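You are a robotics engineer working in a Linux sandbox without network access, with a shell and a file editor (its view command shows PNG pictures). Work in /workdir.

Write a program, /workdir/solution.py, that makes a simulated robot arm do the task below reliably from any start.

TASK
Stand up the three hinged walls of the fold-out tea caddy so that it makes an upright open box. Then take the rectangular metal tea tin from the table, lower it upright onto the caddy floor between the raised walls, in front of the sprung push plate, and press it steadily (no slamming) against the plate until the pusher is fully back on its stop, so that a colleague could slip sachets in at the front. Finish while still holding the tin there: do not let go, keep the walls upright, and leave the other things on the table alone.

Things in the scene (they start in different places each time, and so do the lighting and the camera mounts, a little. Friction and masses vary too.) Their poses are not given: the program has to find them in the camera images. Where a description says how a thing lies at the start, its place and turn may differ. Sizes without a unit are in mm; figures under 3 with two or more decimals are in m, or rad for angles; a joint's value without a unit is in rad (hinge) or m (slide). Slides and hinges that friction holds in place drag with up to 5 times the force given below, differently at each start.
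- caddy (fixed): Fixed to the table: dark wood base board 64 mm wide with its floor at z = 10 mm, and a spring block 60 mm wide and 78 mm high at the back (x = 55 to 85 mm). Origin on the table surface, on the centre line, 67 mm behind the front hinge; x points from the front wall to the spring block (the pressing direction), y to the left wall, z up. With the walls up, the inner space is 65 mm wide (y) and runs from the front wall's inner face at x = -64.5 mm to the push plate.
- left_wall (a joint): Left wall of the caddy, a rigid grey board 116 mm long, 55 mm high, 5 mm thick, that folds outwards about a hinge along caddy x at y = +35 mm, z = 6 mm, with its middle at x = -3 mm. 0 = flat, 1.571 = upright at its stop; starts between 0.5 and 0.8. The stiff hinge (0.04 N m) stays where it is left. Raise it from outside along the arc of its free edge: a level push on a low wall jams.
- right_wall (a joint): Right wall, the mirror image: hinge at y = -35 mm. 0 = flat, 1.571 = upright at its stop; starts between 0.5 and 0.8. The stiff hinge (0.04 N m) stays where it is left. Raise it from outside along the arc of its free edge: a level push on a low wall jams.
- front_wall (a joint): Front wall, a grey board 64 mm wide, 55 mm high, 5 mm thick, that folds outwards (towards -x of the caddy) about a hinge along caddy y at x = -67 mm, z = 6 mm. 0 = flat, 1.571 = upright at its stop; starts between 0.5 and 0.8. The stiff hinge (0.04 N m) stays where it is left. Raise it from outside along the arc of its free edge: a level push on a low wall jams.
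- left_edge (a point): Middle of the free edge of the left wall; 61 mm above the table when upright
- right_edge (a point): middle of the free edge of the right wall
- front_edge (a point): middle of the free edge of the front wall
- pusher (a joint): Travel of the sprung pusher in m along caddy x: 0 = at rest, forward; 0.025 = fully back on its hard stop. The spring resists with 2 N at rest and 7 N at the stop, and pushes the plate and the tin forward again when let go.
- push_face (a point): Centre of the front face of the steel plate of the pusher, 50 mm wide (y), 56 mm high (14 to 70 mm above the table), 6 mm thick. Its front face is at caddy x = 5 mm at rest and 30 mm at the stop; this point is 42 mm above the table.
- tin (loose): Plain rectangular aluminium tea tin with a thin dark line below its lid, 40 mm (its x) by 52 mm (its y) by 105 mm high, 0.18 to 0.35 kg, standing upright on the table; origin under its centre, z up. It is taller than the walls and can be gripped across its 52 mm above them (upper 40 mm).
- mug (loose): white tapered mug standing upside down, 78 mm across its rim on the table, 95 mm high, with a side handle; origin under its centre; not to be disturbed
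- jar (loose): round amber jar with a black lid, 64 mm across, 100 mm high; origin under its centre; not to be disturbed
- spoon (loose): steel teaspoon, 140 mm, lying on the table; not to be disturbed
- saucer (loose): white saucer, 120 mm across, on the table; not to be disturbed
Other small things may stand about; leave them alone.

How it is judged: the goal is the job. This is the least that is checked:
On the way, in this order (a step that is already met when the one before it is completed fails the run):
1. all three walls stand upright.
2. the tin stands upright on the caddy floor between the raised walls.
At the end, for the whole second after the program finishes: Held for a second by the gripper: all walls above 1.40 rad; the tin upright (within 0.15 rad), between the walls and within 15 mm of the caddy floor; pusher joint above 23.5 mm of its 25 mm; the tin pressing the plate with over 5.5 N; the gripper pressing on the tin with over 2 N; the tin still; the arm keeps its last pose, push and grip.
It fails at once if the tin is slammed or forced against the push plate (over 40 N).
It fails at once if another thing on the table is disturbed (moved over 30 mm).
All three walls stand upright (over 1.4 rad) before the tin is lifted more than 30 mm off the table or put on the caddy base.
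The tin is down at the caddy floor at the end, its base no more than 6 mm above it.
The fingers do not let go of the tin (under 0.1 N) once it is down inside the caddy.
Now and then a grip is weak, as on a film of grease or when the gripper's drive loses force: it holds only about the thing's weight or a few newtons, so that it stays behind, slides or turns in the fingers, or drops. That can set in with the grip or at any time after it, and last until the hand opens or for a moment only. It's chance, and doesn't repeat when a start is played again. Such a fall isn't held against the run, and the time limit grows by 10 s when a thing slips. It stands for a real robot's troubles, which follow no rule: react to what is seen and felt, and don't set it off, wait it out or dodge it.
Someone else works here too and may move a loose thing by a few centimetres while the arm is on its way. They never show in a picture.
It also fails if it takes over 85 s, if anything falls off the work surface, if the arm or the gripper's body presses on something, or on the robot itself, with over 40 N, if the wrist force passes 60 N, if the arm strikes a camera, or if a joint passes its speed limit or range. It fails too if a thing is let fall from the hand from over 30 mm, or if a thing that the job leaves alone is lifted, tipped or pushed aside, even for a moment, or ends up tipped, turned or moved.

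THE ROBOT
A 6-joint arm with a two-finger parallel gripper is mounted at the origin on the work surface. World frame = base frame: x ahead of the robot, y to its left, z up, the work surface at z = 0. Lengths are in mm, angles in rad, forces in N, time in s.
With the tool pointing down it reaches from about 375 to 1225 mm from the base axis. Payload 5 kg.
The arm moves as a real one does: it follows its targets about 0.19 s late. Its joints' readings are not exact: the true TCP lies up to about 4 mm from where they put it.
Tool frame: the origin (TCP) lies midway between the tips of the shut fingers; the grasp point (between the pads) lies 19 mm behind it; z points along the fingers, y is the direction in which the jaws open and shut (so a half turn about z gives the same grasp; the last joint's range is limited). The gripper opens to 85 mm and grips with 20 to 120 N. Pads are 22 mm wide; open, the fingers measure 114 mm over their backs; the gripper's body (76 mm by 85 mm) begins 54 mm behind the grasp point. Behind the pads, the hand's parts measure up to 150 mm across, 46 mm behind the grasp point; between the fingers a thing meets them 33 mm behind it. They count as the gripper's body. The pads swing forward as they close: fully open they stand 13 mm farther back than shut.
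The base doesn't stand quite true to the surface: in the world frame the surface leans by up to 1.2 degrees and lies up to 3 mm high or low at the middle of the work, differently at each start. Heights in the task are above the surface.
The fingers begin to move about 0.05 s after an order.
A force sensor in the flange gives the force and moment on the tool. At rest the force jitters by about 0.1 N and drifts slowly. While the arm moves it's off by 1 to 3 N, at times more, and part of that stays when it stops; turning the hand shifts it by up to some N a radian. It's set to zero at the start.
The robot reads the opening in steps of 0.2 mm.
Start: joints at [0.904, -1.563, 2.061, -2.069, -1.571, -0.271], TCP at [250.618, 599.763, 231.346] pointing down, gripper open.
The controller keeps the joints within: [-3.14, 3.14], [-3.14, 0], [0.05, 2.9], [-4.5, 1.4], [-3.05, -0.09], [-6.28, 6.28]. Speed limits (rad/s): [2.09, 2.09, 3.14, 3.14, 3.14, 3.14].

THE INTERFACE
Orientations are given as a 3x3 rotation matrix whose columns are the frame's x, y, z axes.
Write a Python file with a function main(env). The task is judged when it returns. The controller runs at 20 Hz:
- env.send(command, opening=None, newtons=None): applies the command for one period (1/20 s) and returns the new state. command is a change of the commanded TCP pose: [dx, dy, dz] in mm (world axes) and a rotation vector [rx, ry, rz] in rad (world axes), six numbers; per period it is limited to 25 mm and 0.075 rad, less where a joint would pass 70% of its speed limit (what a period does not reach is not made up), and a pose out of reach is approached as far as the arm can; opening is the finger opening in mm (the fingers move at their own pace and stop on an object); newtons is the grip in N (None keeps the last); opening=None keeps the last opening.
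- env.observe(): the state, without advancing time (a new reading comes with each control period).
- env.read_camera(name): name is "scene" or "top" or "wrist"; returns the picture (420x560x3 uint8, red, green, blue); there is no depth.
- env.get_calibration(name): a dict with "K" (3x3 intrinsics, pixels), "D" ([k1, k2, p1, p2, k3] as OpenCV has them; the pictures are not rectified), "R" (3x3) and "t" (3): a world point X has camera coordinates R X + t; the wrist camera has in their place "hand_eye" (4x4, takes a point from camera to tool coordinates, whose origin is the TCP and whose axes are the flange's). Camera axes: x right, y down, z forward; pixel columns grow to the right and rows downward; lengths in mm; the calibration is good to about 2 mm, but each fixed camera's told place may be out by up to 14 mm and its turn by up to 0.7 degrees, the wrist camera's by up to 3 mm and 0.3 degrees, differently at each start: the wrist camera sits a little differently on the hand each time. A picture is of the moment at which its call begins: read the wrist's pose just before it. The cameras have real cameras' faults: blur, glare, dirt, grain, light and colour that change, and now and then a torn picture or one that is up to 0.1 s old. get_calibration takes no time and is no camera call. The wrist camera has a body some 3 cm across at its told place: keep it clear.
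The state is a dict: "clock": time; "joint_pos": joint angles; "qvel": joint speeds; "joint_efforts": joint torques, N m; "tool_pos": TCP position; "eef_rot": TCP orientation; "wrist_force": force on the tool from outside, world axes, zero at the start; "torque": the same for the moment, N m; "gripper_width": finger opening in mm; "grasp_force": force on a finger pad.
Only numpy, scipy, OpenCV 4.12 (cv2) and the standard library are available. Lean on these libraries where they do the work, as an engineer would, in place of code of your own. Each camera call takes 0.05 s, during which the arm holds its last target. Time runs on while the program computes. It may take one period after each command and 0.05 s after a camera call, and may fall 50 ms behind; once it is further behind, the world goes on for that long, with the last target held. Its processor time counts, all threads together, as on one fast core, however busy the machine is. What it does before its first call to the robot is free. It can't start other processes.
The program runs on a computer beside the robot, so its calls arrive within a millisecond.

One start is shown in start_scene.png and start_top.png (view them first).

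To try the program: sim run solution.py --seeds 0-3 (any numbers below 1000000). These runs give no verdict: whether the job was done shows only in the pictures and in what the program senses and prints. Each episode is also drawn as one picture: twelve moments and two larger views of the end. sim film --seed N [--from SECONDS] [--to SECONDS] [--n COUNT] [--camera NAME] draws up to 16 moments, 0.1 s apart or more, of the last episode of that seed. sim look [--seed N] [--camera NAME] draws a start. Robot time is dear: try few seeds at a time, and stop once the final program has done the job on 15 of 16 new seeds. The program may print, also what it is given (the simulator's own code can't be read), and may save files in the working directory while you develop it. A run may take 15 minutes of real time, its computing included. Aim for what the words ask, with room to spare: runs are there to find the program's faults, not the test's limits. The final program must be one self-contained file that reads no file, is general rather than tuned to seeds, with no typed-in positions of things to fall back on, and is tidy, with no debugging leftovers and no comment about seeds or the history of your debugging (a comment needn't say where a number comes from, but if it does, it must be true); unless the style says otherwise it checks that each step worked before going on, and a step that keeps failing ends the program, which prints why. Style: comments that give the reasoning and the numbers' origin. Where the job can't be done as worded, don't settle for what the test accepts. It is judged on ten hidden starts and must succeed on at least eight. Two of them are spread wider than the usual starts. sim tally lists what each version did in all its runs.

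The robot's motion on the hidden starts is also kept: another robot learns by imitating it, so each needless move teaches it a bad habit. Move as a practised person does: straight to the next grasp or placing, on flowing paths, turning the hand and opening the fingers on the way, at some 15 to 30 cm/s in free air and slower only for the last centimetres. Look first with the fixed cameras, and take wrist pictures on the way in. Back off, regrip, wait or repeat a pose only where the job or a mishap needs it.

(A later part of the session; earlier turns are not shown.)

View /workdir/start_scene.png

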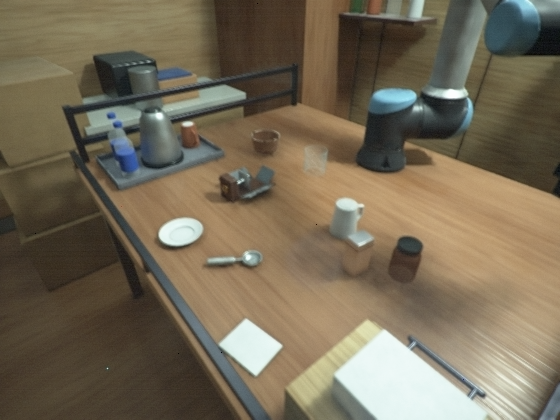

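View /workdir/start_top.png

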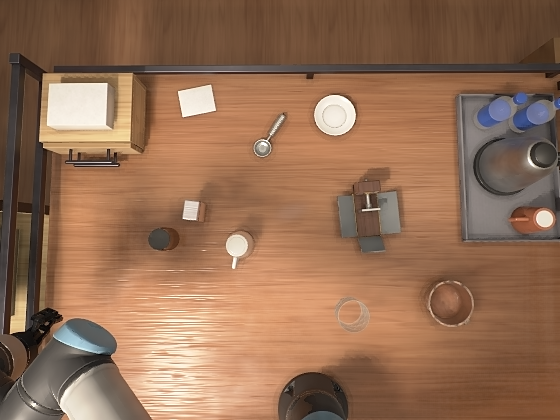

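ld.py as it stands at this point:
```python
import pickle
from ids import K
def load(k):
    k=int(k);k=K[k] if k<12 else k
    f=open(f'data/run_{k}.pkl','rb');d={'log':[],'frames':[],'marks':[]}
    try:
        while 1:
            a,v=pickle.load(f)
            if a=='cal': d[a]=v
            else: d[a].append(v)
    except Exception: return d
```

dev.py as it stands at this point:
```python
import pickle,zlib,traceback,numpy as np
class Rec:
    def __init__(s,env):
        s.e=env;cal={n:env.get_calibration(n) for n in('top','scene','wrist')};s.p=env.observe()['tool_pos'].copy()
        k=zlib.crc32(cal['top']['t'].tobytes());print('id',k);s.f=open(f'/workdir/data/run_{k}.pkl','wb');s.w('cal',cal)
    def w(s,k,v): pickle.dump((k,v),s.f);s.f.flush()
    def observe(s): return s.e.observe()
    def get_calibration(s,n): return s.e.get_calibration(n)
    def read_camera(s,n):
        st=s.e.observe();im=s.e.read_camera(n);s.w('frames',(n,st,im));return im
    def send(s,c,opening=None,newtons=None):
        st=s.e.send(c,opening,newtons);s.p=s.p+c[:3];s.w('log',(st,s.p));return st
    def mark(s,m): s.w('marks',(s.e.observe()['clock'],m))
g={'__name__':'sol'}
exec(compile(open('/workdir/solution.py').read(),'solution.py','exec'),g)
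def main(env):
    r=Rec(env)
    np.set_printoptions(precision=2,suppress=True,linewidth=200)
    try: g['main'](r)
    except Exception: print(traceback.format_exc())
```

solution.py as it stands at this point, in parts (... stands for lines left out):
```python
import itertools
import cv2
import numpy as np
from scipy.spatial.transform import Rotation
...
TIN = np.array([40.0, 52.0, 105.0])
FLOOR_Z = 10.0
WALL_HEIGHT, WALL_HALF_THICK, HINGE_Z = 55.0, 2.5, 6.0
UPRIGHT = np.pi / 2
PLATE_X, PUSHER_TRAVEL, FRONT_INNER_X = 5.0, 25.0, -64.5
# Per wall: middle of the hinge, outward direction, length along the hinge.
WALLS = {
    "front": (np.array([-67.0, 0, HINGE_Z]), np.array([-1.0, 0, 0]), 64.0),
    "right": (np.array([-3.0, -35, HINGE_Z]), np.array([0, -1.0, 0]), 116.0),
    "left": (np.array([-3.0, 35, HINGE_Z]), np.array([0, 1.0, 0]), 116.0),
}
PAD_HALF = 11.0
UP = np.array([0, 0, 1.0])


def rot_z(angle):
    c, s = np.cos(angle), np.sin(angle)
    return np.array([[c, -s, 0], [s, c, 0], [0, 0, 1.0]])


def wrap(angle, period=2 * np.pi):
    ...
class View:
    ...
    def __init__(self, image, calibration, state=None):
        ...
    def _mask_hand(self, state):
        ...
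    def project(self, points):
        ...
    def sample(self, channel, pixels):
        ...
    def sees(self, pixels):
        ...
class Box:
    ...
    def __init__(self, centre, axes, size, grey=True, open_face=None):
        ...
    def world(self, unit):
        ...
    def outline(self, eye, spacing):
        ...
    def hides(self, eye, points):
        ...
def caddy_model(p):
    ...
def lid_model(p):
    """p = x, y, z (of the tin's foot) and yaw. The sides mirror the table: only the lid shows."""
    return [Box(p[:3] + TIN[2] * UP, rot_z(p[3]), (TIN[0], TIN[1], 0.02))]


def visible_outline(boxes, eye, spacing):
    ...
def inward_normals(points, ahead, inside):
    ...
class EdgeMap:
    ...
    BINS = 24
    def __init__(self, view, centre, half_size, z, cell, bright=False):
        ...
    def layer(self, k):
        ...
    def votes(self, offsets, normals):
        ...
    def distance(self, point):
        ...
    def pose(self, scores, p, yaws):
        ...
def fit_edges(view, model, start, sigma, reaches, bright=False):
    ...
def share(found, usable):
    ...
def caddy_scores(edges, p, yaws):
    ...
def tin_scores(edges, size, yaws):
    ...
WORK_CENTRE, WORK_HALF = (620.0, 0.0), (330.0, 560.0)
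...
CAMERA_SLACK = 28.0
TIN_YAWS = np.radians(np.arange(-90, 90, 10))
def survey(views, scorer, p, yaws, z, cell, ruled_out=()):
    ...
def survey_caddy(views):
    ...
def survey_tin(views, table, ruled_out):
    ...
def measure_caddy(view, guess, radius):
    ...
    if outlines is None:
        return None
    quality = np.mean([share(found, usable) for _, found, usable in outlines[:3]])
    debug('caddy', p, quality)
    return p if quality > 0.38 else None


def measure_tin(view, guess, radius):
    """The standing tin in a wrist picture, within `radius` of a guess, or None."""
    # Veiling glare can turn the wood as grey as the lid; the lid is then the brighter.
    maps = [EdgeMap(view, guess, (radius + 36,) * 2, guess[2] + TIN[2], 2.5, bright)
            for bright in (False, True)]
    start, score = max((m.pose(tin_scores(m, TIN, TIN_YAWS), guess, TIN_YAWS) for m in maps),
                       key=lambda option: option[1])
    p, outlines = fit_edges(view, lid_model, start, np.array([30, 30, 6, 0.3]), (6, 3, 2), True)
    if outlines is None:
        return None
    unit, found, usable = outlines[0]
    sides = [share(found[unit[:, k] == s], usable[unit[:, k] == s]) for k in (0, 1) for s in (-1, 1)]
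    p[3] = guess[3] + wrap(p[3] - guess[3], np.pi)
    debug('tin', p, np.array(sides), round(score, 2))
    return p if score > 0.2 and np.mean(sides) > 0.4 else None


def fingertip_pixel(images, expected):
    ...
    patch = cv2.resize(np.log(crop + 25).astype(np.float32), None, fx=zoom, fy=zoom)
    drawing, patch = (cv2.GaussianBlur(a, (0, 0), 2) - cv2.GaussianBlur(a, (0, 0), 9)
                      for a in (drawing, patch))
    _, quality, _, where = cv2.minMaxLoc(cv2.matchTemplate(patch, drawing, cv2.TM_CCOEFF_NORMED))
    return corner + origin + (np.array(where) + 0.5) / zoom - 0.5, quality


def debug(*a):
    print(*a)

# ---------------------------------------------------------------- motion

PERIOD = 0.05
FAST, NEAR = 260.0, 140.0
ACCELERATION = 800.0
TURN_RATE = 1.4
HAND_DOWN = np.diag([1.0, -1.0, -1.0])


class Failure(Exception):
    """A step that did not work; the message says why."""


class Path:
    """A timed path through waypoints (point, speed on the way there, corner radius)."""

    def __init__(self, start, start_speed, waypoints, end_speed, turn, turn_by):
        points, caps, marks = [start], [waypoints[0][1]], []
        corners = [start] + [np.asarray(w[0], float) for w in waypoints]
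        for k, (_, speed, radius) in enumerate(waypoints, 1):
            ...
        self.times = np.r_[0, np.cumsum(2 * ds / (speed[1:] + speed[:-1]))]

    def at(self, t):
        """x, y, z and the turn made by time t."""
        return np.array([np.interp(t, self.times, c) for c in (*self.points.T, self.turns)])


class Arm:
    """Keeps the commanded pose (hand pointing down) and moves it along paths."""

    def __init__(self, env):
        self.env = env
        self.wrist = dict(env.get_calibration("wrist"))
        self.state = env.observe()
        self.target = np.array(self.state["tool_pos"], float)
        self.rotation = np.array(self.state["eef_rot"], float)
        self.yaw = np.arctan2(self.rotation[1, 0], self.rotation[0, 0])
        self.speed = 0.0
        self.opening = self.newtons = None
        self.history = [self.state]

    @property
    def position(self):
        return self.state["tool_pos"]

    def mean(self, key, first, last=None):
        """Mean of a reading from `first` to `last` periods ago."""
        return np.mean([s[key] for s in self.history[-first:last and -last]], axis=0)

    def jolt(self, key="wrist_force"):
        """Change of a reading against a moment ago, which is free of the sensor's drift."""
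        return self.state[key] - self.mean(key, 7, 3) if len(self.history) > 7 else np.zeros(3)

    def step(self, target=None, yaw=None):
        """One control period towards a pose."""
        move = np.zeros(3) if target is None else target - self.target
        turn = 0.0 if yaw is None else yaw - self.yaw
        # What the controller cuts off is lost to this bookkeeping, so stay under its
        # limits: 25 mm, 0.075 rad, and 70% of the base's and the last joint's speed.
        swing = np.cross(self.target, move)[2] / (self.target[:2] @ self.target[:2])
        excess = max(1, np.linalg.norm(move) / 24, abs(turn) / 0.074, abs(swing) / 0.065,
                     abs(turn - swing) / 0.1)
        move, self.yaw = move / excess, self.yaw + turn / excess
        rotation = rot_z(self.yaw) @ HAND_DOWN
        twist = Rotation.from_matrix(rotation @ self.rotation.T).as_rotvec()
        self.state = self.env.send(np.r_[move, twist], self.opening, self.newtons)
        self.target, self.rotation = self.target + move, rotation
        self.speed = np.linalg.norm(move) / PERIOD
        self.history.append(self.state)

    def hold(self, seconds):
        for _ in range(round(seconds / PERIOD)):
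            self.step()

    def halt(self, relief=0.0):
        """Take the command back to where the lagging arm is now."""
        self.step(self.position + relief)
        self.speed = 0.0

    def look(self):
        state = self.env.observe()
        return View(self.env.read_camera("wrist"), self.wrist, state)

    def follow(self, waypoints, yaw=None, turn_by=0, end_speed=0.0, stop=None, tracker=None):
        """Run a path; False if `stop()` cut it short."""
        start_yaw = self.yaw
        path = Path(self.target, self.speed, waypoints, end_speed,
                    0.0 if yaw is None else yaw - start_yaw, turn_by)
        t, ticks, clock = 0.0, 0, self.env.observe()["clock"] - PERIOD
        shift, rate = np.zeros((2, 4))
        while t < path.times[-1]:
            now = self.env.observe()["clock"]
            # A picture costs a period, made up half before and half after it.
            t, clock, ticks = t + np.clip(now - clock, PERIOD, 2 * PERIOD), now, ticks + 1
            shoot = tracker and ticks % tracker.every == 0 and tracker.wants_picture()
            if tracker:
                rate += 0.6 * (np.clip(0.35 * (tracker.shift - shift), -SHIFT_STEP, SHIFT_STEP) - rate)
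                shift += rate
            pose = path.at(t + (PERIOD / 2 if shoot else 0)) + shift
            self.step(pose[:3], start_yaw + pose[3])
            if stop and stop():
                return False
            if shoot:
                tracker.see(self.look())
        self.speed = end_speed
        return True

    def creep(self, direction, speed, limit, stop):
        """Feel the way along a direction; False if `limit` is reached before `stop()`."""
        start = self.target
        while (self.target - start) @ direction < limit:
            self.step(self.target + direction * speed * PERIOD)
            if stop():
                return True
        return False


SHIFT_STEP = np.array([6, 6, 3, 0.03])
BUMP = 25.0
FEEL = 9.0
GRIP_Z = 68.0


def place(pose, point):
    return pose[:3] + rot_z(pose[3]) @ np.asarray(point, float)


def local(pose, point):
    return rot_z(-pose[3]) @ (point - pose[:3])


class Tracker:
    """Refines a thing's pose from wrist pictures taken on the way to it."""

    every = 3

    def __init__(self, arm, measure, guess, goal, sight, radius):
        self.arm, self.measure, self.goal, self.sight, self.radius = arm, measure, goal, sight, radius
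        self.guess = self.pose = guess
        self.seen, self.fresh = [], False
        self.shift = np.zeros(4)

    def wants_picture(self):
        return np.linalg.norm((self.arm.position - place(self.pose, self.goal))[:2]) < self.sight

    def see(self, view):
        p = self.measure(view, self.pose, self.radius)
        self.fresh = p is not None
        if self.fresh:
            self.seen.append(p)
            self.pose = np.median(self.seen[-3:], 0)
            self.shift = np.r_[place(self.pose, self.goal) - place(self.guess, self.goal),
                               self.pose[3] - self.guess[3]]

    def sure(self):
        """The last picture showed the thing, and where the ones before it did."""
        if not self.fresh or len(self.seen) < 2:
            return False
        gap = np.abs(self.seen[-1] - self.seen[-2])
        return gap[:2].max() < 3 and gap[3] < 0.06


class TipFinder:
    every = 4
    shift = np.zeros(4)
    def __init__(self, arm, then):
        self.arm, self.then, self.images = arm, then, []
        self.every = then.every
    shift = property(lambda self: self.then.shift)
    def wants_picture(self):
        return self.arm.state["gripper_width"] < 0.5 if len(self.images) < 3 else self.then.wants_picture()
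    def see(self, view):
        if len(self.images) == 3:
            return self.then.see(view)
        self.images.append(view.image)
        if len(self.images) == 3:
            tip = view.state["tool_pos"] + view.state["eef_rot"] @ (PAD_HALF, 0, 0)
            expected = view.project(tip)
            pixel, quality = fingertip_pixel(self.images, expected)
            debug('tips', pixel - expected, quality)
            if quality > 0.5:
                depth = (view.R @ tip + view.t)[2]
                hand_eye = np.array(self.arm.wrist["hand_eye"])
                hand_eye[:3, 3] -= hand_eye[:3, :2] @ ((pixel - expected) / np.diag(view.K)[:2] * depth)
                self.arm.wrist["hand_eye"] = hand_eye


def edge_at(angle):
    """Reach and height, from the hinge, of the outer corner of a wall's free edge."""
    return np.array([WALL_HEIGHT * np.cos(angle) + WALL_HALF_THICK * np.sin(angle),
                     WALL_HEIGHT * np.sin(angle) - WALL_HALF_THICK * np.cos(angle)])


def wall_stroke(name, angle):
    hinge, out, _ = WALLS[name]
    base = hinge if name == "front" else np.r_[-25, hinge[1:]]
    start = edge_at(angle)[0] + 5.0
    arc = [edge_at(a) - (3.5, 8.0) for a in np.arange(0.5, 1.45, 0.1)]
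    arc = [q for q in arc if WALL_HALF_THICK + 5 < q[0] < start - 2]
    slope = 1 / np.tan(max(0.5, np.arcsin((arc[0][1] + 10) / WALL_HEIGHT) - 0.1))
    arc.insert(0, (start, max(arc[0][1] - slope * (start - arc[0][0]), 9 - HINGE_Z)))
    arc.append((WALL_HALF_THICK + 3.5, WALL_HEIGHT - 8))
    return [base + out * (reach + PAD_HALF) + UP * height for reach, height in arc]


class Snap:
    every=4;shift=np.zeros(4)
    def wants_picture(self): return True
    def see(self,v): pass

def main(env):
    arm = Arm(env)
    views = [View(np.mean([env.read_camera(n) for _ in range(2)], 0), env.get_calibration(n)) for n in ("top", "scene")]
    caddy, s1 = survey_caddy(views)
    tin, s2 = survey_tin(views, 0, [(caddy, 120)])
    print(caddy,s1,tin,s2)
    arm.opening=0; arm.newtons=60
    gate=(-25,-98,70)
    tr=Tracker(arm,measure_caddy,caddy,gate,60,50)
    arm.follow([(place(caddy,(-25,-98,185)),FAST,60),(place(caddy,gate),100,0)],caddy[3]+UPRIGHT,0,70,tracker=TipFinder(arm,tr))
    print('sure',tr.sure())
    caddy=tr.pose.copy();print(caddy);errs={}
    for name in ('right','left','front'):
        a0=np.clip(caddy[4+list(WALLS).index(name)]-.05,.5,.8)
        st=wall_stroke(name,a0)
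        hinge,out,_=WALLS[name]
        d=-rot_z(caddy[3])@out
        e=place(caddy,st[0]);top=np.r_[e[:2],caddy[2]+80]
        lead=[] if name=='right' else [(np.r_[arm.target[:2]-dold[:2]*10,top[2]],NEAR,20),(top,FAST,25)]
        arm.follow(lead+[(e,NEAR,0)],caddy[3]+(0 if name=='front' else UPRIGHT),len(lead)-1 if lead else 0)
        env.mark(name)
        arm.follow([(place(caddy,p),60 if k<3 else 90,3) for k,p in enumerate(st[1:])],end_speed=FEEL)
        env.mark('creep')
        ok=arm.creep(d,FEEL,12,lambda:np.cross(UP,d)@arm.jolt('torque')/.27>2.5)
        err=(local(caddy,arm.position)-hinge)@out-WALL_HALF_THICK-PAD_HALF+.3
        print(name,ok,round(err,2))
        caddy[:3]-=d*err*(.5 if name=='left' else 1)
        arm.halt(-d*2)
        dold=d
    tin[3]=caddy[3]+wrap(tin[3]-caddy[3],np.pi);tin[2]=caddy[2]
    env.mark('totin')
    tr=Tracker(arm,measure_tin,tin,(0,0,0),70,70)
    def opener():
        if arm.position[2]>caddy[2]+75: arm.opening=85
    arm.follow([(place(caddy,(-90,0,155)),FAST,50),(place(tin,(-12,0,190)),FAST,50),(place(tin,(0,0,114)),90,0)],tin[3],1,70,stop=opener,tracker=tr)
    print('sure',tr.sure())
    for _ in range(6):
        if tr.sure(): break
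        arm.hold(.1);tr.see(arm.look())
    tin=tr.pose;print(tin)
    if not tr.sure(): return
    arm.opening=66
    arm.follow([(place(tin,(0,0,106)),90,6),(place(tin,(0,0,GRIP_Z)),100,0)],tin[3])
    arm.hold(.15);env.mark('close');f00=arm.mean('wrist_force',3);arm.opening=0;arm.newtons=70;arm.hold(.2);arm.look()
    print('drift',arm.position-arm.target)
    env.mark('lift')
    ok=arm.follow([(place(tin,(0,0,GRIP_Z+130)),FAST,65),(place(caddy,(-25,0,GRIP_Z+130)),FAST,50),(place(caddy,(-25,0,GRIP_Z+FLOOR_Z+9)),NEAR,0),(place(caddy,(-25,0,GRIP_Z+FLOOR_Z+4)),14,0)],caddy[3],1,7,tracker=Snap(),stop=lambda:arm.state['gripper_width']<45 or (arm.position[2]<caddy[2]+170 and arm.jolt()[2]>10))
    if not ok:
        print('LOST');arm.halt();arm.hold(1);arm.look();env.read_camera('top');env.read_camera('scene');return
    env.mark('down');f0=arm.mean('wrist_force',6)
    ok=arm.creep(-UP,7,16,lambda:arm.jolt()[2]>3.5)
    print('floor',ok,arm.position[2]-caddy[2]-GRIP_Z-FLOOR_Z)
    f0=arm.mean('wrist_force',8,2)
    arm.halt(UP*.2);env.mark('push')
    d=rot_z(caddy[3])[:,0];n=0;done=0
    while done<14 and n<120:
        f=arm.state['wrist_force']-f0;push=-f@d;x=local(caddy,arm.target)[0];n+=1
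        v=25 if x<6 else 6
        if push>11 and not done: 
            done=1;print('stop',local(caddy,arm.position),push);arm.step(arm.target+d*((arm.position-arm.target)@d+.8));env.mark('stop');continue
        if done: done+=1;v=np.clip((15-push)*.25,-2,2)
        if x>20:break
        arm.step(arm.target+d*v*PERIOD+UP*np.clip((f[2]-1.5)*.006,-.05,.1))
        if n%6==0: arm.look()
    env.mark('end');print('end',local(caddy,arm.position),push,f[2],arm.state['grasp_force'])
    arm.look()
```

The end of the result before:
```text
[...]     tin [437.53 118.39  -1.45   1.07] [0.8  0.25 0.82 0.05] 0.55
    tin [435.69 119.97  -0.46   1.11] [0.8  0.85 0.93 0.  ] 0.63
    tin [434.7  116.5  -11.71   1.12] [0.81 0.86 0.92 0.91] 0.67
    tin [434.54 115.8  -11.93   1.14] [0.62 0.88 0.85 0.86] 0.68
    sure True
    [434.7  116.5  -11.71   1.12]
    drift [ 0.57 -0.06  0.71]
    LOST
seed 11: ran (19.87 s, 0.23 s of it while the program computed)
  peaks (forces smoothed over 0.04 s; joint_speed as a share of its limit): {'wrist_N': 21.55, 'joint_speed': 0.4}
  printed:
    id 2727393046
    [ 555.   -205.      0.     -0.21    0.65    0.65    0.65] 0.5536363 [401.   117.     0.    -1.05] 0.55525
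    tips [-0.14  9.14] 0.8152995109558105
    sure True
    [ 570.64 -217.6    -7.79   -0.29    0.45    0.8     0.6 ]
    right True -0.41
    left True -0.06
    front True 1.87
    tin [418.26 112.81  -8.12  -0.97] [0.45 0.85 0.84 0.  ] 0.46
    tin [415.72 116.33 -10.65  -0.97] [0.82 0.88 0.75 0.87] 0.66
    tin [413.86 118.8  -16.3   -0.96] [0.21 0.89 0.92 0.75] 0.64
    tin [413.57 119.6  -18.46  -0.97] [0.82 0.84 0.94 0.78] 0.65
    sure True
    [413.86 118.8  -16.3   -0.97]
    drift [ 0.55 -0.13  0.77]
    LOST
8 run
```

```bash
cd /workdir; python3 - <<'E'
from ld import *
import cv2,numpy as np
sel=[]
for k in (2,3,4):
    d=load(k);M=dict((m,t) for t,m in d['marks']);f=[x for x in d['frames'] if x[0]=='wrist' and M['close']<x[1]['clock']]
    sel+=[f[int(j)] for j in np.linspace(0,len(f)-1,8)]
for k in (1,5,6,7,8,9,10,11):
    sel.append([x for x in load(k)['frames'] if x[0]=='wrist'][-1])
cv2.imwrite('pics/m2.png',cv2.resize(np.vstack([np.hstack([x[2][170:360,205:385,::-1] for x in sel[r*8:r*8+8]]) for r in range(4)]),None,fx=1.4,fy=1.4,interpolation=cv2.INTER_CUBIC))
E
```

View /workdir/pics/m2.png

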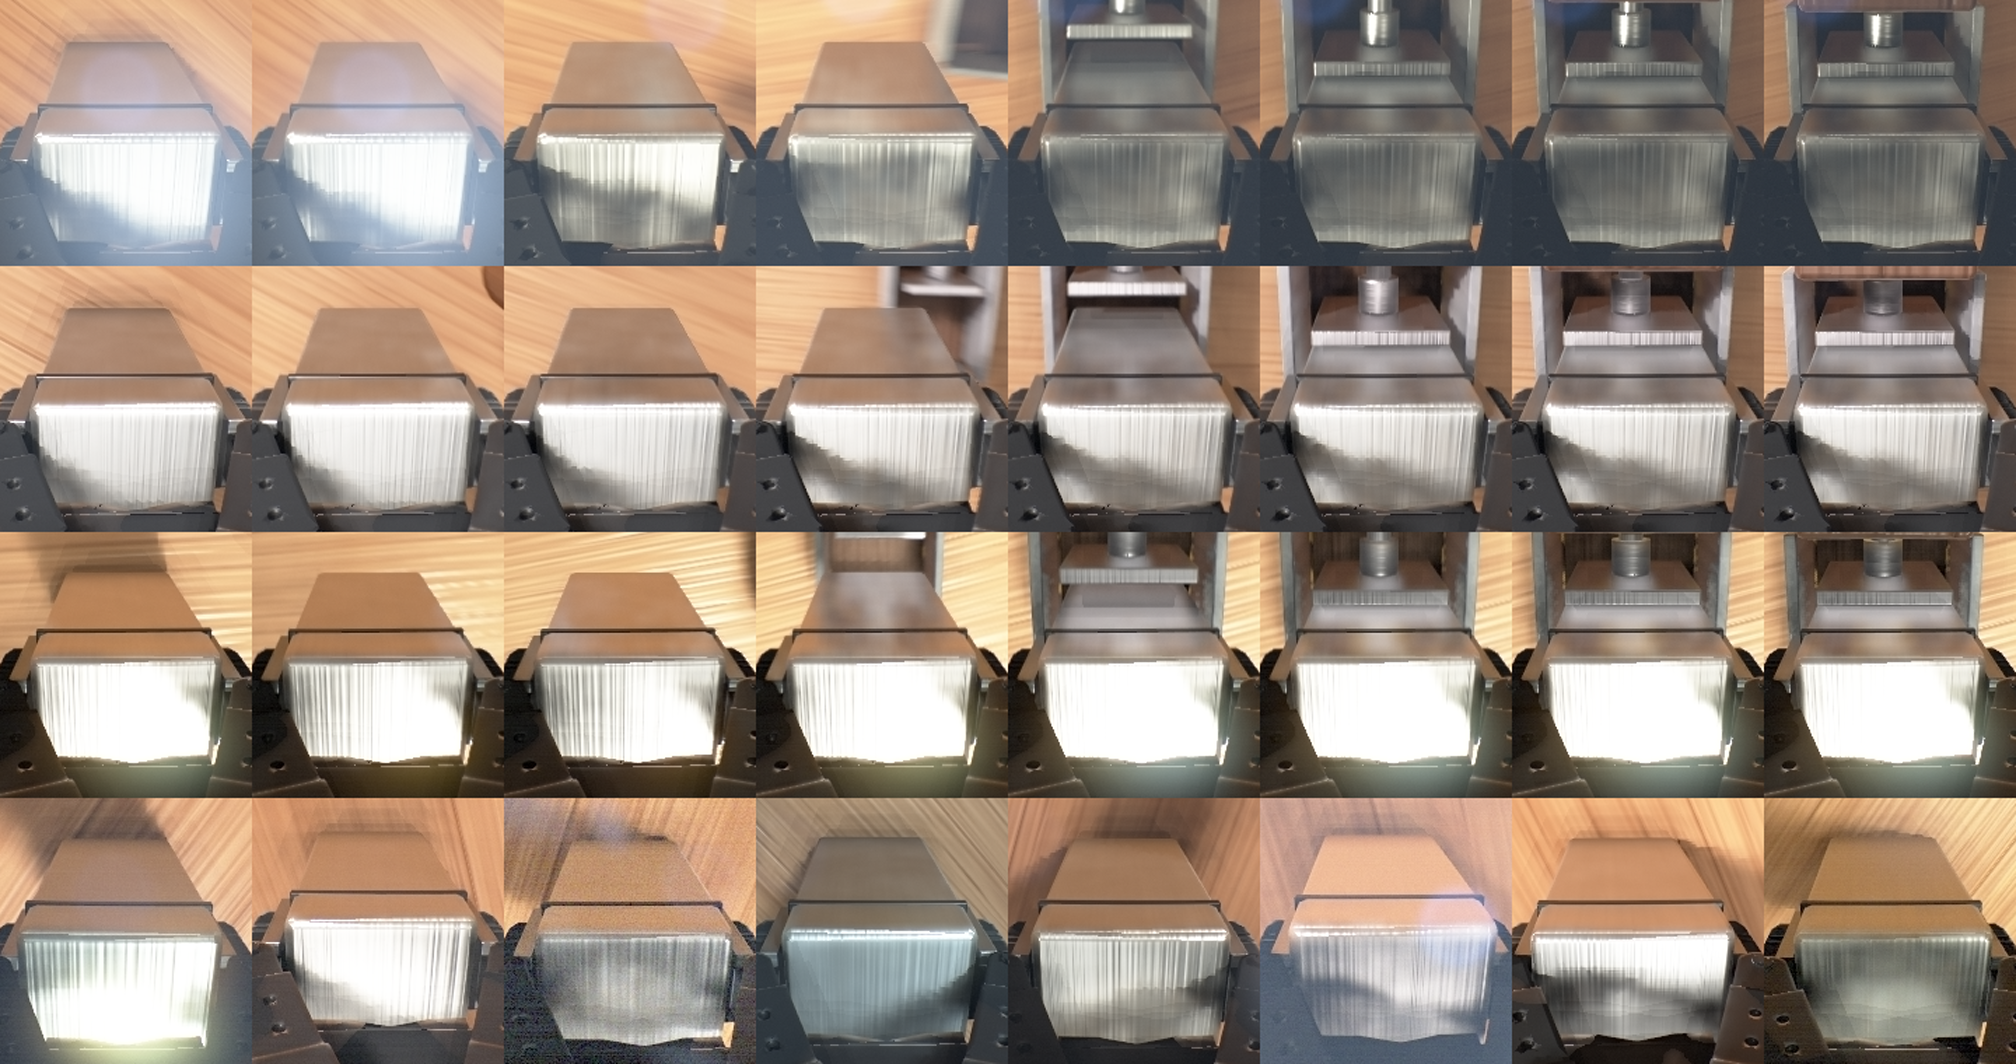

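```bash
cd /workdir; python3 - <<'E'
s=open('vis.py').read()
def rep(a,b):
    global s
    assert a in s,a
    s=s.replace(a,b)
rep("rot_z(p[3]), (TIN[0], TIN[1], 0.02))]","rot_z(p[3]), (*(TIN[:2] - LID_BEVEL), 0.02))]")
rep("PAD_HALF = 11.0\n","PAD_HALF = 11.0\n# The lid's rounded rim makes it look this much smaller (set against touch-down heights).\nLID_BEVEL = 0.8\n")
rep("def debug(*a)",'''def face_profile(image, column):
    """Brightness down the middle of the held tin, row by row."""
    return np.log(image[:, column - 40:column + 41, 1:].mean((1, 2)) + 25)


def line_strength(profile):
    """How much darker each row is than both its neighbours three rows off."""
    return np.minimum(np.roll(profile, 3), np.roll(profile, -3)) - profile


def debug(*a)''')
open('vis.py','w').write(s)
m=open('mot.py').read()
m=m[:m.index('class Arm:')]
m=m.replace('''PERIOD = 0.05
FAST, NEAR = 260.0, 140.0
ACCELERATION = 800.0
TURN_RATE = 1.4
''','''PERIOD = 0.05
# Speeds in mm/s. Contacts measured 30 to 60 N/mm and the arm answers two periods
# late, so anything rigid is met at FEEL, which peaks near 20 N.
FAST, NEAR, FEEL = 260.0, 140.0, 7.0
ACCELERATION = 800.0
TURN_RATE = 1.4  # rad/s, just under the controller's 0.075 rad a period
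# Most that a new sighting shifts a running path in one period: x, y, z, yaw.
SHIFT_STEP = np.array([6, 6, 3, 0.03])
# Flange to fingertips in m (moment over force in a sideways push). The moment is
# much quieter than the force, so sideways pushes are read from it.
LEVER = 0.27
''')
m+='''class Arm:
    """Keeps the commanded pose (hand pointing down) and moves it along paths."""

    def __init__(self, env):
        self.env = env
        self.wrist = dict(env.get_calibration("wrist"))
        self.state = env.observe()
        self.target = np.array(self.state["tool_pos"], float)
        self.rotation = np.array(self.state["eef_rot"], float)
        self.yaw = np.arctan2(self.rotation[1, 0], self.rotation[0, 0])
        self.speed = 0.0
        self.opening = self.newtons = None
        self.history = [self.state] * 12

    @property
    def position(self):
        return self.state["tool_pos"]

    def mean(self, key, first, last=None):
        """Mean of a reading from `first` to `last` periods ago."""
        return np.mean([s[key] for s in self.history[-first:last and -last]], axis=0)

    def jolt(self, key="wrist_force"):
        """Change of a reading against a moment ago, which is free of the sensor's drift."""
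        return self.state[key] - self.mean(key, 7, 3)

    def step(self, target=None, yaw=None):
        """One control period towards a pose."""
        move = np.zeros(3) if target is None else target - self.target
        turn = 0.0 if yaw is None else yaw - self.yaw
        # What the controller cuts off is lost to this bookkeeping, so stay under its
        # limits: 25 mm, 0.075 rad, and 70% of the base's and the last joint's speed.
        swing = np.cross(self.target, move)[2] / (self.target[:2] @ self.target[:2])
        excess = max(1, np.linalg.norm(move) / 24, abs(turn) / 0.074, abs(swing) / 0.065,
                     abs(turn - swing) / 0.1)
        move, self.yaw = move / excess, self.yaw + turn / excess
        rotation = rot_z(self.yaw) @ HAND_DOWN
        twist = Rotation.from_matrix(rotation @ self.rotation.T).as_rotvec()
        self.state = self.env.send(np.r_[move, twist], self.opening, self.newtons)
        self.target, self.rotation = self.target + move, rotation
        self.speed = np.linalg.norm(move) / PERIOD
        self.history.append(self.state)

    def hold(self, seconds):
        for _ in range(round(seconds / PERIOD)):
            self.step()

    def halt(self, relief=0.0):
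        """Take the command back to where the lagging arm is now, plus `relief`."""
        goal = self.position + relief
        self.step(goal)
        while np.linalg.norm(goal - self.target) > 0.01:
            self.step(goal)
        self.speed = 0.0

    def look(self):
        state = self.env.observe()
        return View(self.env.read_camera("wrist"), self.wrist, state)

    def follow(self, waypoints, yaw=None, turn_by=0, end_speed=0.0, stop=None, watcher=None):
        """Run a path, turning to `yaw` by waypoint `turn_by`; False if `stop()` cut it short.

        A watcher takes pictures on the way and may shift the rest of the path."""
        start_yaw = self.yaw
        path = Path(self.target, self.speed, waypoints, end_speed,
                    0.0 if yaw is None else yaw - start_yaw, turn_by)
        t, ticks, clock = 0.0, 0, self.env.observe()["clock"] - PERIOD
        shift, rate = np.zeros((2, 4))
        while t < path.times[-1]:
            now = self.env.observe()["clock"]
            # A picture costs a period, made up half before and half after it.
            t, clock, ticks = t + np.clip(now - clock, PERIOD, 2 * PERIOD), now, ticks + 1
            shoot = watcher and ticks % 3 == 0 and watcher.wants_picture()
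            if watcher:
                wanted = np.clip(0.35 * (watcher.shift - shift), -SHIFT_STEP, SHIFT_STEP)
                rate += 0.6 * (wanted - rate)
                shift += rate
            pose = path.at(t + (PERIOD / 2 if shoot else 0)) + shift
            self.step(pose[:3], start_yaw + pose[3])
            if shoot:
                watcher.take_picture()
            if stop and stop():
                return False
        self.speed = end_speed
        return True

    def creep(self, direction, speed, limit, stop):
        """Feel the way along a direction; False if `limit` is reached before `stop()`."""
        start = self.target
        while (self.target - start) @ direction < limit:
            self.step(self.target + direction * speed * PERIOD)
            if stop():
                return True
        return False


def place(pose, point):
    """A point of a thing's frame in the world; pose = x, y, z, yaw."""
    return pose[:3] + rot_z(pose[3]) @ np.asarray(point, float)


def local(pose, point):
    return rot_z(-pose[3]) @ (point - pose[:3])


# ---------------------------------------------------------------- watchers

class Tracker:
    """Refines a thing's pose from wrist pictures taken on the way to a point of it."""

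    def __init__(self, arm, measure, guess, goal, lowest):
        self.arm, self.measure, self.goal, self.lowest = arm, measure, goal, lowest
        self.guess = self.pose = guess
        self.seen, self.fresh = [], False
        self.shift = np.zeros(4)

    def wants_picture(self):
        offset = local(self.pose, self.arm.position)
        return np.hypot(*(offset - self.goal)[:2]) < 75 and offset[2] > self.lowest

    def take_picture(self):
        # 70 mm covers the fixed cameras' error and a thing moved by a few centimetres.
        p = self.measure(self.arm.look(), self.pose, 70)
        self.fresh = p is not None
        if self.fresh:
            self.seen.append(p)
            # Later pictures are nearer and sharper. One that disagrees with the last is
            # stale or shows a moved thing: it is followed, but not yet relied on.
            self.pose = np.mean(self.seen[-2:], 0) if self.sure() else p
            self.shift = np.r_[place(self.pose, self.goal) - place(self.guess, self.goal),
                               self.pose[3] - self.guess[3]]

    def sure(self):
        """The last picture showed the thing, and where the one before it did."""
        if not self.fresh or len(self.seen) < 2:
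            return False
        gap = np.abs(self.seen[-1] - self.seen[-2])
        return gap[:2].max() < 4.5 and gap[2] < 9 and gap[3] < 0.07

    def stare(self):
        """With the arm at rest, look until two pictures agree."""
        self.arm.hold(0.25)
        self.seen = []
        for _ in range(5):
            self.take_picture()
            if self.sure():
                return True
        return False


class CaddyTracker(Tracker):
    """Also corrects the wrist camera's place on the hand, early on the way: told
    place and fingertips differ by up to 4 mm, enough to jam a wall."""

    def __init__(self, arm, guess, goal):
        super().__init__(arm, measure_caddy, guess, goal, lowest=0)
        self.tip_images = []

    def wants_picture(self):
        if len(self.tip_images) < 3:
            return self.arm.state["gripper_width"] < 0.5
        return super().wants_picture()

    def take_picture(self):
        if len(self.tip_images) == 3:
            return super().take_picture()
        view = self.arm.look()
        self.tip_images.append(view.image)
        if len(self.tip_images) == 3:
            tip = view.state["tool_pos"] + view.state["eef_rot"] @ (PAD_HALF, 0, 0)
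            expected = view.project(tip)
            pixel, quality = fingertip_pixel(self.tip_images, expected)
            debug('tips', pixel - expected, quality)
            if quality > 0.45:
                error = (pixel - expected) / np.diag(view.K)[:2] * (view.R @ tip + view.t)[2]
                hand_eye = np.array(self.arm.wrist["hand_eye"])
                hand_eye[:3, 3] -= hand_eye[:3, :2] @ error
                self.arm.wrist["hand_eye"] = hand_eye


class GripWatch:
    """Watches the held tin. The dark line below its lid is fixed in the wrist picture
    while the grip holds, and moves about a pixel for each millimetre of slip."""

    shift = np.zeros(4)

    def __init__(self, arm):
        self.arm, self.misses = arm, 0
        view = arm.look()
        # The line lies some 25 mm behind the fingertips, on the tin's near face.
        u, v = view.project(view.state["tool_pos"] + view.state["eef_rot"] @ (TIN[0] / 2, 0, -25))
        self.column, first = round(u), round(v) - 18
        strength = line_strength(face_profile(view.image, self.column))
        self.row = first + strength[first:first + 32].argmax()
        self.strength = strength[self.row]
        debug('line', self.row - v, self.strength)

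    def wants_picture(self):
        return True

    def take_picture(self):
        strength = line_strength(face_profile(self.arm.env.read_camera("wrist"), self.column))
        there = strength[self.row - 2:self.row + 3].max() > 0.2 * self.strength
        self.misses = 0 if there else self.misses + 1
        if not there: debug('line off', self.arm.state['clock'], strength[self.row-30:self.row+30].argmax()-30)
        if self.misses == 1:
            self.take_picture()  # glare or a torn picture must not count as a slip

    def lost(self):
        return self.arm.state["gripper_width"] < TIN[1] - 6

    def slipping(self):
        return self.lost() or self.misses > 1 or self.arm.mean("grasp_force", 2) < GRIP_FORCE / 4


# ---------------------------------------------------------------- the job

GRIP_FORCE = 70.0
# TCP above the tin's foot: the pads cover the top 32 mm, clear of the walls and the plate.
GRIP_Z = 68.0
# Passing heights above the table: over the caddy's walls (61), and over the tin, jar and mug (105).
OVER_WALLS, OVER_THINGS = 80.0, 150.0
CARRY_Z = 130.0  # of the tin's foot
# The tin's middle on the way down: 10 mm from the plate and 19.5 mm from the front wall.
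LOWER_X = PLATE_X - TIN[0] / 2 - 10
STOP_X = PLATE_X + PUSHER_TRAVEL - TIN[0] / 2
PRESS_FORCE = 15.0  # twice the spring's 7 N, far from the 40 N limit
ATTEMPTS = 4


def edge_at(angle):
    """Reach and height, from the hinge, of the outer corner of a wall's free edge."""
    return np.array([WALL_HEIGHT * np.cos(angle) + WALL_HALF_THICK * np.sin(angle),
                     WALL_HEIGHT * np.sin(angle) - WALL_HALF_THICK * np.cos(angle)])


def wall_stroke(name, angle):
    """TCP points (caddy frame) that take a wall from `angle` to just short of upright.

    The flat, narrow side of the shut fingers bears on the free edge, 8 mm or more above
    the tips. The pads' friction is about 1, so below 0.8 rad a path flatter than the
    edge's arc jams, while on a steeper one friction helps to lift. The arc is therefore
    moved 3.5 mm inwards, which keeps it the steeper one despite errors of that size."""
    hinge, out, _ = WALLS[name]
    # Side walls are pushed on their front half, away from the spring block.
    base = hinge if name == "front" else np.r_[-25, hinge[1:]]
    start, end = edge_at(angle)[0] + 5, WALL_HALF_THICK + 2.5
    arc = [edge_at(a) - (3.5, 8) for a in np.arange(0.5, 1.45, 0.1)]
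    arc = [q for q in arc if end + 2 < q[0] < start - 2] + [(end, WALL_HEIGHT - 8)]
    slope = 1 / np.tan(max(0.5, angle - 0.1))
    # The tips stay 9 mm off the table.
    arc.insert(0, (start, max(arc[0][1] - slope * (start - arc[0][0]), 9 - HINGE_Z)))
    return [base + out * (reach + PAD_HALF) + UP * height for reach, height in arc]


class Job:
    def __init__(self, env):
        self.env, self.arm = env, Arm(env)
        views = self.fixed_views()
        self.caddy, score = survey_caddy(views)
        # A true caddy scored 0.55 to 1, a true tin 0.5 to 0.8, and other things at most 0.25 as a tin.
        if score < 0.45:
            raise Failure("the fixed cameras do not show the caddy")
        self.tin, s2 = survey_tin(views, 0.0, [(self.caddy, 120)])
        debug(self.caddy, score, self.tin, s2)

    def fixed_views(self):
        return [View(np.mean([self.env.read_camera(name) for _ in range(2)], 0),
                     self.env.get_calibration(name)) for name in ("top", "scene")]

    def above(self, point, height):
        return np.r_[point[:2], self.caddy[2] + height]

    # ---- walls

    def wall_yaw(self, name):
        return self.caddy[3] + (0 if name == "front" else UPRIGHT)

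    def approach_caddy(self):
        """Come down outside the right wall, where the wrist camera sees the whole caddy."""
        arm, goal = self.arm, (-25, -98, 70)
        arm.opening, arm.newtons = 0.0, GRIP_FORCE
        tracker = CaddyTracker(arm, self.caddy, goal)
        point = place(self.caddy, goal)
        arm.follow([(self.above(point, 185), FAST, 60), (point, 100, 0)],
                   self.wall_yaw("right"), end_speed=70, watcher=tracker)
        if not tracker.sure():
            debug('caddy not sure')
            arm.follow([(arm.target + 25 * UP, NEAR, 0)])
            if not tracker.stare():
                raise Failure("the wrist camera does not show the caddy clearly")
        self.caddy = tracker.pose.copy()
        debug(self.caddy)

    def raise_wall(self, name):
        """One stroke; True if the wall was felt on its stop."""
        arm, caddy = self.arm, self.caddy
        hinge, out, _ = WALLS[name]
        inward = -rot_z(caddy[3]) @ out
        # The measured angle is good to about 0.1 rad: assume the wall a little lower.
        angle = np.clip(caddy[4 + list(WALLS).index(name)] - 0.06, 0.45, 1.2)
        entry, *stroke = (place(caddy, p) for p in wall_stroke(name, angle))

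        route = [(entry, NEAR, 0)]
        if np.hypot(*(arm.target - entry)[:2]) > 30:
            # Straight back from the last wall, and over the caddy.
            away = local(caddy, arm.target)
            away = arm.target + rot_z(caddy[3]) @ (away * (1, 1, 0)) * 10 / np.hypot(*away[:2])
            route = [(self.above(away, OVER_WALLS), NEAR, 20),
                     (self.above(entry, OVER_WALLS), FAST, 25)] + route
        else:
            route.insert(0, (self.above(entry, 58), NEAR, 8))
        self.env.mark(name)
        if not arm.follow(route, self.wall_yaw(name), len(route) - 2, stop=lambda: arm.jolt()[2] > 8):
            arm.halt(5 * UP)
            return False

        # The hinge drags with 4 N at most; 15 N means that the wall is jammed.
        calm = arm.mean("wrist_force", 4)
        if not arm.follow([(p, 60 if k < 3 else 90, 3) for k, p in enumerate(stroke)], end_speed=FEEL,
                          stop=lambda: np.linalg.norm(arm.state["wrist_force"] - calm) > 15):
            arm.halt(-4 * inward)
            return False

        felt = arm.creep(inward, FEEL, 10, lambda: np.cross(UP, inward) @ arm.jolt("torque") > 2.5 * LEVER)
        error = (local(caddy, arm.position) - hinge) @ out - WALL_HALF_THICK - PAD_HALF
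        debug(name, felt, round(error, 2))
        arm.halt(-2 * inward)
        # 5 mm at the fingers is 0.1 rad of the wall.
        if not felt or abs(error) > 5:
            return False
        # The stop places the caddy better than the camera; the side walls share their say.
        caddy[:3] -= inward * error * (0.5 if name == "left" else 1)
        caddy[4 + list(WALLS).index(name)] = UPRIGHT
        return True

    def inspect_walls(self):
        """After a mishap: measure the walls' angles from above."""
        arm, caddy = self.arm, self.caddy
        point = place(caddy, (-95, 0, OVER_THINGS))
        arm.follow([(self.above(arm.target, max(OVER_THINGS, arm.target[2] - caddy[2])), NEAR, 30),
                    (point, FAST, 0)], caddy[3], 1)
        arm.hold(0.3)
        caddy[4:] = measure_walls(arm.look(), caddy)
        debug('walls', caddy[4:])

    def raise_walls(self, names):
        for name in names:
            for _ in range(ATTEMPTS):
                if self.raise_wall(name):
                    break
                print(f"The {name} wall did not reach its stop: looking again.")
                self.inspect_walls()
            else:
                raise Failure(f"the {name} wall will not stand up")

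    # ---- tin

    def grip_yaw(self, tin):
        """Of the two equal grasps, the one that needs the smaller turn to the caddy."""
        return self.caddy[3] + wrap(tin[3] - self.caddy[3], np.pi)

    def reach_for_tin(self):
        """Bring the open fingers around the tin, following it on the way; False if it is not seen."""
        arm = self.arm
        tin = np.r_[self.tin[:3], self.grip_yaw(self.tin)]
        tracker = Tracker(arm, measure_tin, tin, (0, 0, 0), lowest=TIN[2] + 12)

        def doubt():
            height = local(tracker.pose, arm.target)
            if arm.position[2] > self.caddy[2] + OVER_WALLS - 5:
                # Wide open for the view, then only 7 mm a side, to spare the neighbours.
                arm.opening = 85.0 if height[2] > TIN[2] + 10 or not tracker.sure() else TIN[1] + 14
            descending = np.hypot(*height[:2]) < 75 and height[2] < TIN[2] + 12 and arm.target[2] < arm.position[2]
            return descending and not (tracker.sure() and np.hypot(*height[:2]) < 4)

        route = [(place(tin, (0, 0, TIN[2] + 45)), FAST, 10), (place(tin, (0, 0, GRIP_Z)), 100, 0)]
        if np.hypot(*(arm.target - tin[:3])[:2]) > 60:
            route = [(self.above(arm.target, max(OVER_THINGS, arm.target[2] - self.caddy[2])), FAST, 50),
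                     (place(tin, (-10, 0, 195)), FAST, 45)] + route
        self.env.mark('totin')
        if not arm.follow(route, tin[3], len(route) - 3 if len(route) > 2 else 0, stop=doubt, watcher=tracker):
            debug('tin not sure')
            arm.opening = 85.0
            arm.follow([(np.r_[arm.target[:2], tracker.pose[2] + TIN[2] + 25], NEAR, 0)])
            if not tracker.stare():
                return False
            arm.opening = TIN[1] + 14
            arm.follow([(place(tracker.pose, (0, 0, TIN[2] + 12)), NEAR, 10),
                        (place(tracker.pose, (0, 0, GRIP_Z)), 100, 0)], tracker.pose[3])
        self.tin = tracker.pose
        debug('grasp', self.tin, local(self.tin, arm.target))
        return True

    def search_tin(self):
        """The tin is not where it was thought to be: look around from higher up."""
        arm = self.arm
        arm.opening = 85.0
        ruled_out = []
        for _ in range(3):
            # Seen from the side, the lid also mirrors other lights than from above.
            look_from = self.tin[:3] + rot_z(arm.yaw) @ (-45, 0, 230)
            arm.follow([(np.r_[arm.target[:2], max(arm.target[2], look_from[2] - 60)], NEAR, 30),
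                        (look_from, FAST, 0)])
            arm.hold(0.3)
            view = arm.look()
            self.fixed_views()
            found = measure_tin(view, self.tin, 170)
            if found is not None:
                self.tin = found
                return
            ruled_out.append((self.tin, 60))
            self.tin, _ = survey_tin(self.fixed_views(), self.caddy[2], ruled_out + [(self.caddy, 90)])
        raise Failure("the tin cannot be found standing on the table")

    def grip(self):
        """Shut the fingers; a GripWatch if they hold the tin across its 52 mm, else None."""
        arm = self.arm
        arm.hold(0.15)  # the arm is still arriving
        arm.opening = 0.0
        arm.hold(0.2)
        for _ in range(6):
            if arm.state["grasp_force"] > GRIP_FORCE / 2:
                break
            arm.step()
        self.env.mark('grip')
        arm.step()
        return GripWatch(arm) if abs(arm.state["gripper_width"] - TIN[1]) < 3 else None

    def release(self):
        arm = self.arm
        arm.opening = TIN[1] + 14
        arm.hold(0.3)
        arm.follow([(np.r_[arm.target[:2], max(arm.target[2], self.tin[2] + 165)], NEAR, 0)])
        arm.opening = 85.0

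    def lower_into_caddy(self, watch):
        """Carry the tin over and stand it on the floor; False if it slips or is stopped early."""
        arm, caddy = self.arm, self.caddy
        top = max(self.tin[2], caddy[2]) + GRIP_Z + CARRY_Z
        floor = place(caddy, (LOWER_X, 0, FLOOR_Z + GRIP_Z))

        def trouble():
            going_down = arm.target[2] < arm.position[2] - 1
            return watch.slipping() or (going_down and arm.jolt()[2] > 6)

        # The tin's height in the hand is known to about 4 mm, so the last 9 mm are slow.
        route = [(np.r_[arm.target[:2], top], FAST, 65), (np.r_[floor[:2], top], FAST, 50),
                 (floor + 9 * UP, NEAR, 0), (floor + 3 * UP, 2 * FEEL, 0)]
        if arm.follow(route, caddy[3], 1, FEEL, trouble, watch):
            arm.creep(-UP, FEEL, 13, lambda: arm.jolt()[2] > 3 or watch.slipping())
        landed = arm.jolt()[2] > 3 and abs(arm.position[2] - floor[2]) < 10
        debug('floor', landed, arm.position[2] - floor[2], watch.slipping())
        return landed and not watch.slipping()

    def press(self, watch):
        """Slide the tin along the floor until the pusher is on its stop; False if the grip gives way."""
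        arm, caddy = self.arm, self.caddy
        forward = rot_z(caddy[3])[:, 0]
        # What the sensor read just before touch-down is its zero for the press.
        calm_force, calm_torque = arm.mean("wrist_force", 9, 3), arm.mean("torque", 9, 3)
        arm.halt(0.2 * UP)
        self.env.mark('press')
        on_stop, steady, weak = False, 0, 0
        for tick in range(1, 160):
            force = arm.state["wrist_force"] - calm_force
            push, x = -force @ forward, local(caddy, arm.position)[0]
            if not on_stop and push > 11.5 and x > STOP_X - 8:
                # More than spring and floor friction can give. Of the lead that the
                # command has on the arm, keep what makes about PRESS_FORCE.
                on_stop = True
                debug('stop', x, push)
                arm.step(arm.target + forward * ((arm.position - arm.target) @ forward + 0.8))
                continue
            # The spring gives 2 N and 0.2 N more for each mm; much less means that the tin yields.
            spring = 2 + 0.2 * (x - STOP_X + PUSHER_TRAVEL)
            felt = np.cross(UP, forward) @ (arm.state["torque"] - calm_torque) / LEVER
            weak = weak + 1 if spring > 3.2 and felt < spring - 1.8 else 0
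            if watch.slipping() or weak > 2 or x > STOP_X + 8 or push > 30:
                debug('press failed', watch.slipping(), weak, x, push, felt)
                return False
            if on_stop:
                steady = steady + 1 if abs(push - PRESS_FORCE) < 3 else 0
                if steady == 8:
                    watch.take_picture()
                    debug('end', local(caddy, arm.position), push, force[2], arm.state['grasp_force'])
                    return not watch.slipping()
                speed = np.clip(0.25 * (PRESS_FORCE - push), -2, 2)
            else:
                speed = np.interp(local(caddy, arm.target)[0] - STOP_X, (-14, -8, -2), (25, 14, 6))
            # The floor may lean by 1.2 degrees: follow it, leaving 1.5 N of the weight on it.
            rise = np.clip(0.006 * (force[2] - 1.5), -0.05, 0.1)
            arm.step(arm.target + forward * speed * PERIOD + rise * UP)
            if tick % 6 == 0:
                watch.take_picture()
        return False

    def put_back(self, watch):
        """Return a tin that has slipped to where it stood, so that it can be gripped afresh."""
        arm = self.arm
        spot = place(self.tin, (0, 0, GRIP_Z))
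        # The tin may hang up to the pads' length lower than it did.
        slack = 35.0
        route = []
        if np.hypot(*(arm.position - spot)[:2]) > 8:
            top = max(self.tin[2], self.caddy[2]) + GRIP_Z + CARRY_Z + 20
            inside = local(self.caddy, arm.position)
            if np.hypot(*inside[:2]) < 40 and inside[0] > LOWER_X + 3:
                route.append((place(self.caddy, (LOWER_X, 0, inside[2] + 1)), 40, 3))
            route += [(np.r_[(route[0][0] if route else arm.target)[:2], top], NEAR, 40),
                      (np.r_[spot[:2], top], FAST, 40)]
        else:
            arm.halt()
        route.append((np.r_[spot[:2], min(arm.target[2] + 1e3 * len(route), spot[2] + slack)], NEAR, 0))
        if arm.follow(route, self.tin[3], max(len(route) - 2, 0), 12, watch.lost):
            arm.creep(-UP, 12, arm.target[2] - spot[2] + 1, lambda: arm.jolt()[2] > 3 or watch.lost())
        if not watch.lost():
            arm.halt()

    def run(self):
        self.approach_caddy()
        self.raise_walls(("right", "left", "front"))
        self.tin[2] = self.caddy[2]
        for _ in range(ATTEMPTS + 1):
            if not self.reach_for_tin():
                self.search_tin()
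                continue
            watch = self.grip()
            if watch is None:
                print("The fingers missed the tin.")
                self.release()
                continue
            if self.lower_into_caddy(watch) and self.press(watch):
                return
            print("The tin slipped or was stopped: gripping it afresh.", self.arm.state['clock'], self.arm.position, watch.lost())
            self.env.mark('slip')
            if not watch.lost():
                self.put_back(watch)
            if watch.lost():
                self.env.mark('lost')
                self.tin[:2] = self.arm.position[:2]
                self.arm.halt()
            self.release()
        raise Failure("the tin keeps slipping or going missing")


def main(env):
    try:
        Job(env).run()
        print("Done: the walls are up and the tin is held against the pusher's stop.")
    except Failure as failure:
        print(f"Stopped: {failure}.")
'''
open('mot.py','w').write(m)
s=open('vis.py').read()
rep("def measure_tin(",'''def measure_walls(view, caddy):
    """The three walls' angles, at whatever they stand, on a caddy whose place is known."""
    angles, best = np.array(caddy[4:]), np.zeros(3)
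    sigma = np.array([1, 1, 1, 0.01, 0.1, 0.1, 0.1])
    for angle in np.linspace(0.3, UPRIGHT, 9):
        p, outlines = fit_edges(view, caddy_model, np.r_[caddy[:4], [angle] * 3], sigma, (7, 3, 2))
        for k, (unit, found, usable) in enumerate((outlines or [])[:3]):
            if share(found, usable) > best[k]:
                angles[k], best[k] = p[4 + k], share(found, usable)
    return angles


def measure_tin(''')
open('vis.py','w').write(s)
E
cat vis.py mot.py > solution.py; sim run dev.py --seeds 0,5,6,7 | grep -v "^    caddy \[\|drawn"
```

```text
seed 0: ran (27.31 s, 0.21 s of it while the program computed)
  peaks (forces smoothed over 0.04 s; joint_speed as a share of its limit): {'wrist_N': 19.05, 'joint_speed': 0.47}
  printed:
    id 1167986001
    [ 625.   -210.      0.     -0.35    0.65    0.65    0.65] 0.92623377 [593.   192.     0.    -1.57] 0.63846874
    tips [0.87 8.79] 0.7380316853523254
    [ 617.9  -209.65   -5.58   -0.3     0.61    0.8     0.64]
    right True 1.04
    left True -0.56
    front True -0.57
    tin [585.89 190.16  -3.28  -1.51] [0.81 0.   0.54 0.87] 0.17
    tin [586.33 184.11  -3.52  -1.48] [0.07 0.87 0.64 0.84] 0.34
    tin [585.91 184.45  -2.11  -1.48] [0.49 0.86 0.51 0.89] 0.32
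    tin [585.62 184.2   -0.9   -1.48] [0.56 0.79 0.45 0.69] 0.25
    grasp [585.76 184.32  -1.5   -1.48] [-0.   -0.   68.02]
    line -4.609147270498937 0.47990003423757166
    floor True 0.5815450092255645 False
    stop 11.580442907357265 12.013745477828365
    end [11.8   0.43 78.6 ] 13.853406482007621 5.28604295377464 74.65524673461914
    Done: the walls are up and the tin is held against the pusher's stop.
seed 5: ran (25.13 s, 0.23 s of it while the program computed)
  peaks (forces smoothed over 0.04 s; joint_speed as a share of its limit): {'wrist_N': 19.25, 'joint_speed': 0.41}
  printed:
    id 1302475308
    [605.   -10.     0.    -0.07   0.65   0.65   0.65] 0.86636364 [422.   111.     0.     1.22] 0.6731563
    tips [0.2  0.14] 0.8334697484970093
    [609.49 -17.45  -8.7   -0.15   0.56   0.65   0.5 ]
    right True 0.99
    left True -0.54
    front True 0.7
    tin [425.65 108.89  -6.98   1.26] [0.9  0.85 0.73 0.47] 0.65
    tin [423.94 108.61  -7.97   1.26] [0.9  0.88 0.76 0.79] 0.67
    tin [424.3  107.71  -9.15   1.26] [0.9  0.88 0.   0.91] 0.67
    tin [423.56 106.9  -11.03   1.26] [0.9  0.59 0.46 0.9 ] 0.68
    grasp [423.93 107.3  -10.09   1.26] [-0.02  0.   67.97]
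    line -5.190683161474965 0.6724626015771245
    floor True -3.0378340277401747 False
    stop 8.661479460867444 13.261789383682101
    end [ 8.74  0.19 74.81] 13.492832815325702 4.159625147413293 73.19551706314087
    Done: the walls are up and the tin is held against the pusher's stop.
seed 6: ran (27.85 s, 0.25 s of it while the program computed)
  peaks (forces smoothed over 0.04 s; joint_speed as a share of its limit): {'wrist_N': 19.28, 'joint_speed': 0.41}
  printed:
    id 2795262839
    [ 595.   -150.      0.     -0.07    0.65    0.65    0.65] 0.9809091 [491.   336.     0.    -1.22] 0.7946875
    tips [0.86 7.13] 0.8186460137367249
    [ 596.45 -143.31   -2.09   -0.09    0.68    0.71    0.76]
    right True 1.48
    left True -0.69
    front True -0.9
    tin [500.76 335.13   1.13  -1.25] [0.59 0.87 0.95 0.78] 0.58
    tin [499.8  337.94   1.44  -1.24] [0.87 0.83 0.95 0.88] 0.63
    tin [499.12 338.73  -2.17  -1.25] [0.89 0.3  0.93 0.88] 0.6
    tin [498.57 339.8   -3.41  -1.24] [0.87 0.76 0.93 0.87] 0.65
    tin [498.17 340.79  -4.47  -1.23] [0.9  0.81 0.94 0.87] 0.71
    grasp [498.37 340.3   -3.94  -1.24] [-0.03 -0.01 67.96]
    line -6.609190014994169 0.5751406395943803
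    floor True -3.5600788667960614 False
    stop 10.167736315853839 14.832542273889812
    end [10.23  0.36 73.85] 14.165961135812225 4.599552550403291 73.36344480514526
    Done: the walls are up and the tin is held against the pusher's stop.
seed 7: ran (26.37 s, 0.22 s of it while the program computed)
  peaks (forces smoothed over 0.04 s; joint_speed as a share of its limit): {'wrist_N': 18.14, 'joint_speed': 0.4}
  printed:
    id 3587606570
    [ 655.   -150.      0.     -0.21    0.65    0.65    0.65] 0.8601299 [557.   135.     0.     0.87] 0.6328437
    tips [-3.48  6.12] 0.7511191964149475
    [ 657.68 -148.78   -5.62   -0.17    0.54    0.79    0.55]
    right True 0.82
    left True -0.32
    front True 0.28
    tin [560.89 139.12   0.8    0.85] [0.23 0.82 0.09 0.78] 0.5
    tin [561.58 138.15   0.24   0.83] [0.89 0.86 0.7  0.9 ] 0.61
    tin [560.13 138.29  -2.87   0.82] [0.89 0.86 0.91 0.19] 0.63
    tin [559.89 137.95  -4.65   0.81] [0.89 0.88 0.9  0.66] 0.67
    grasp [560.01 138.12  -3.76   0.82] [-0.01  0.01 67.95]
    line -4.420976989394148 0.5876703418729363
    floor True -1.1667877231902821 False
    stop 10.902862333712887 13.612911965331769
    end [11.    0.26 77.05] 14.104710404014549 4.467718125590078 73.67335796356201
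    Done: the walls are up and the tin is held against the pusher's stop.
4 run
```

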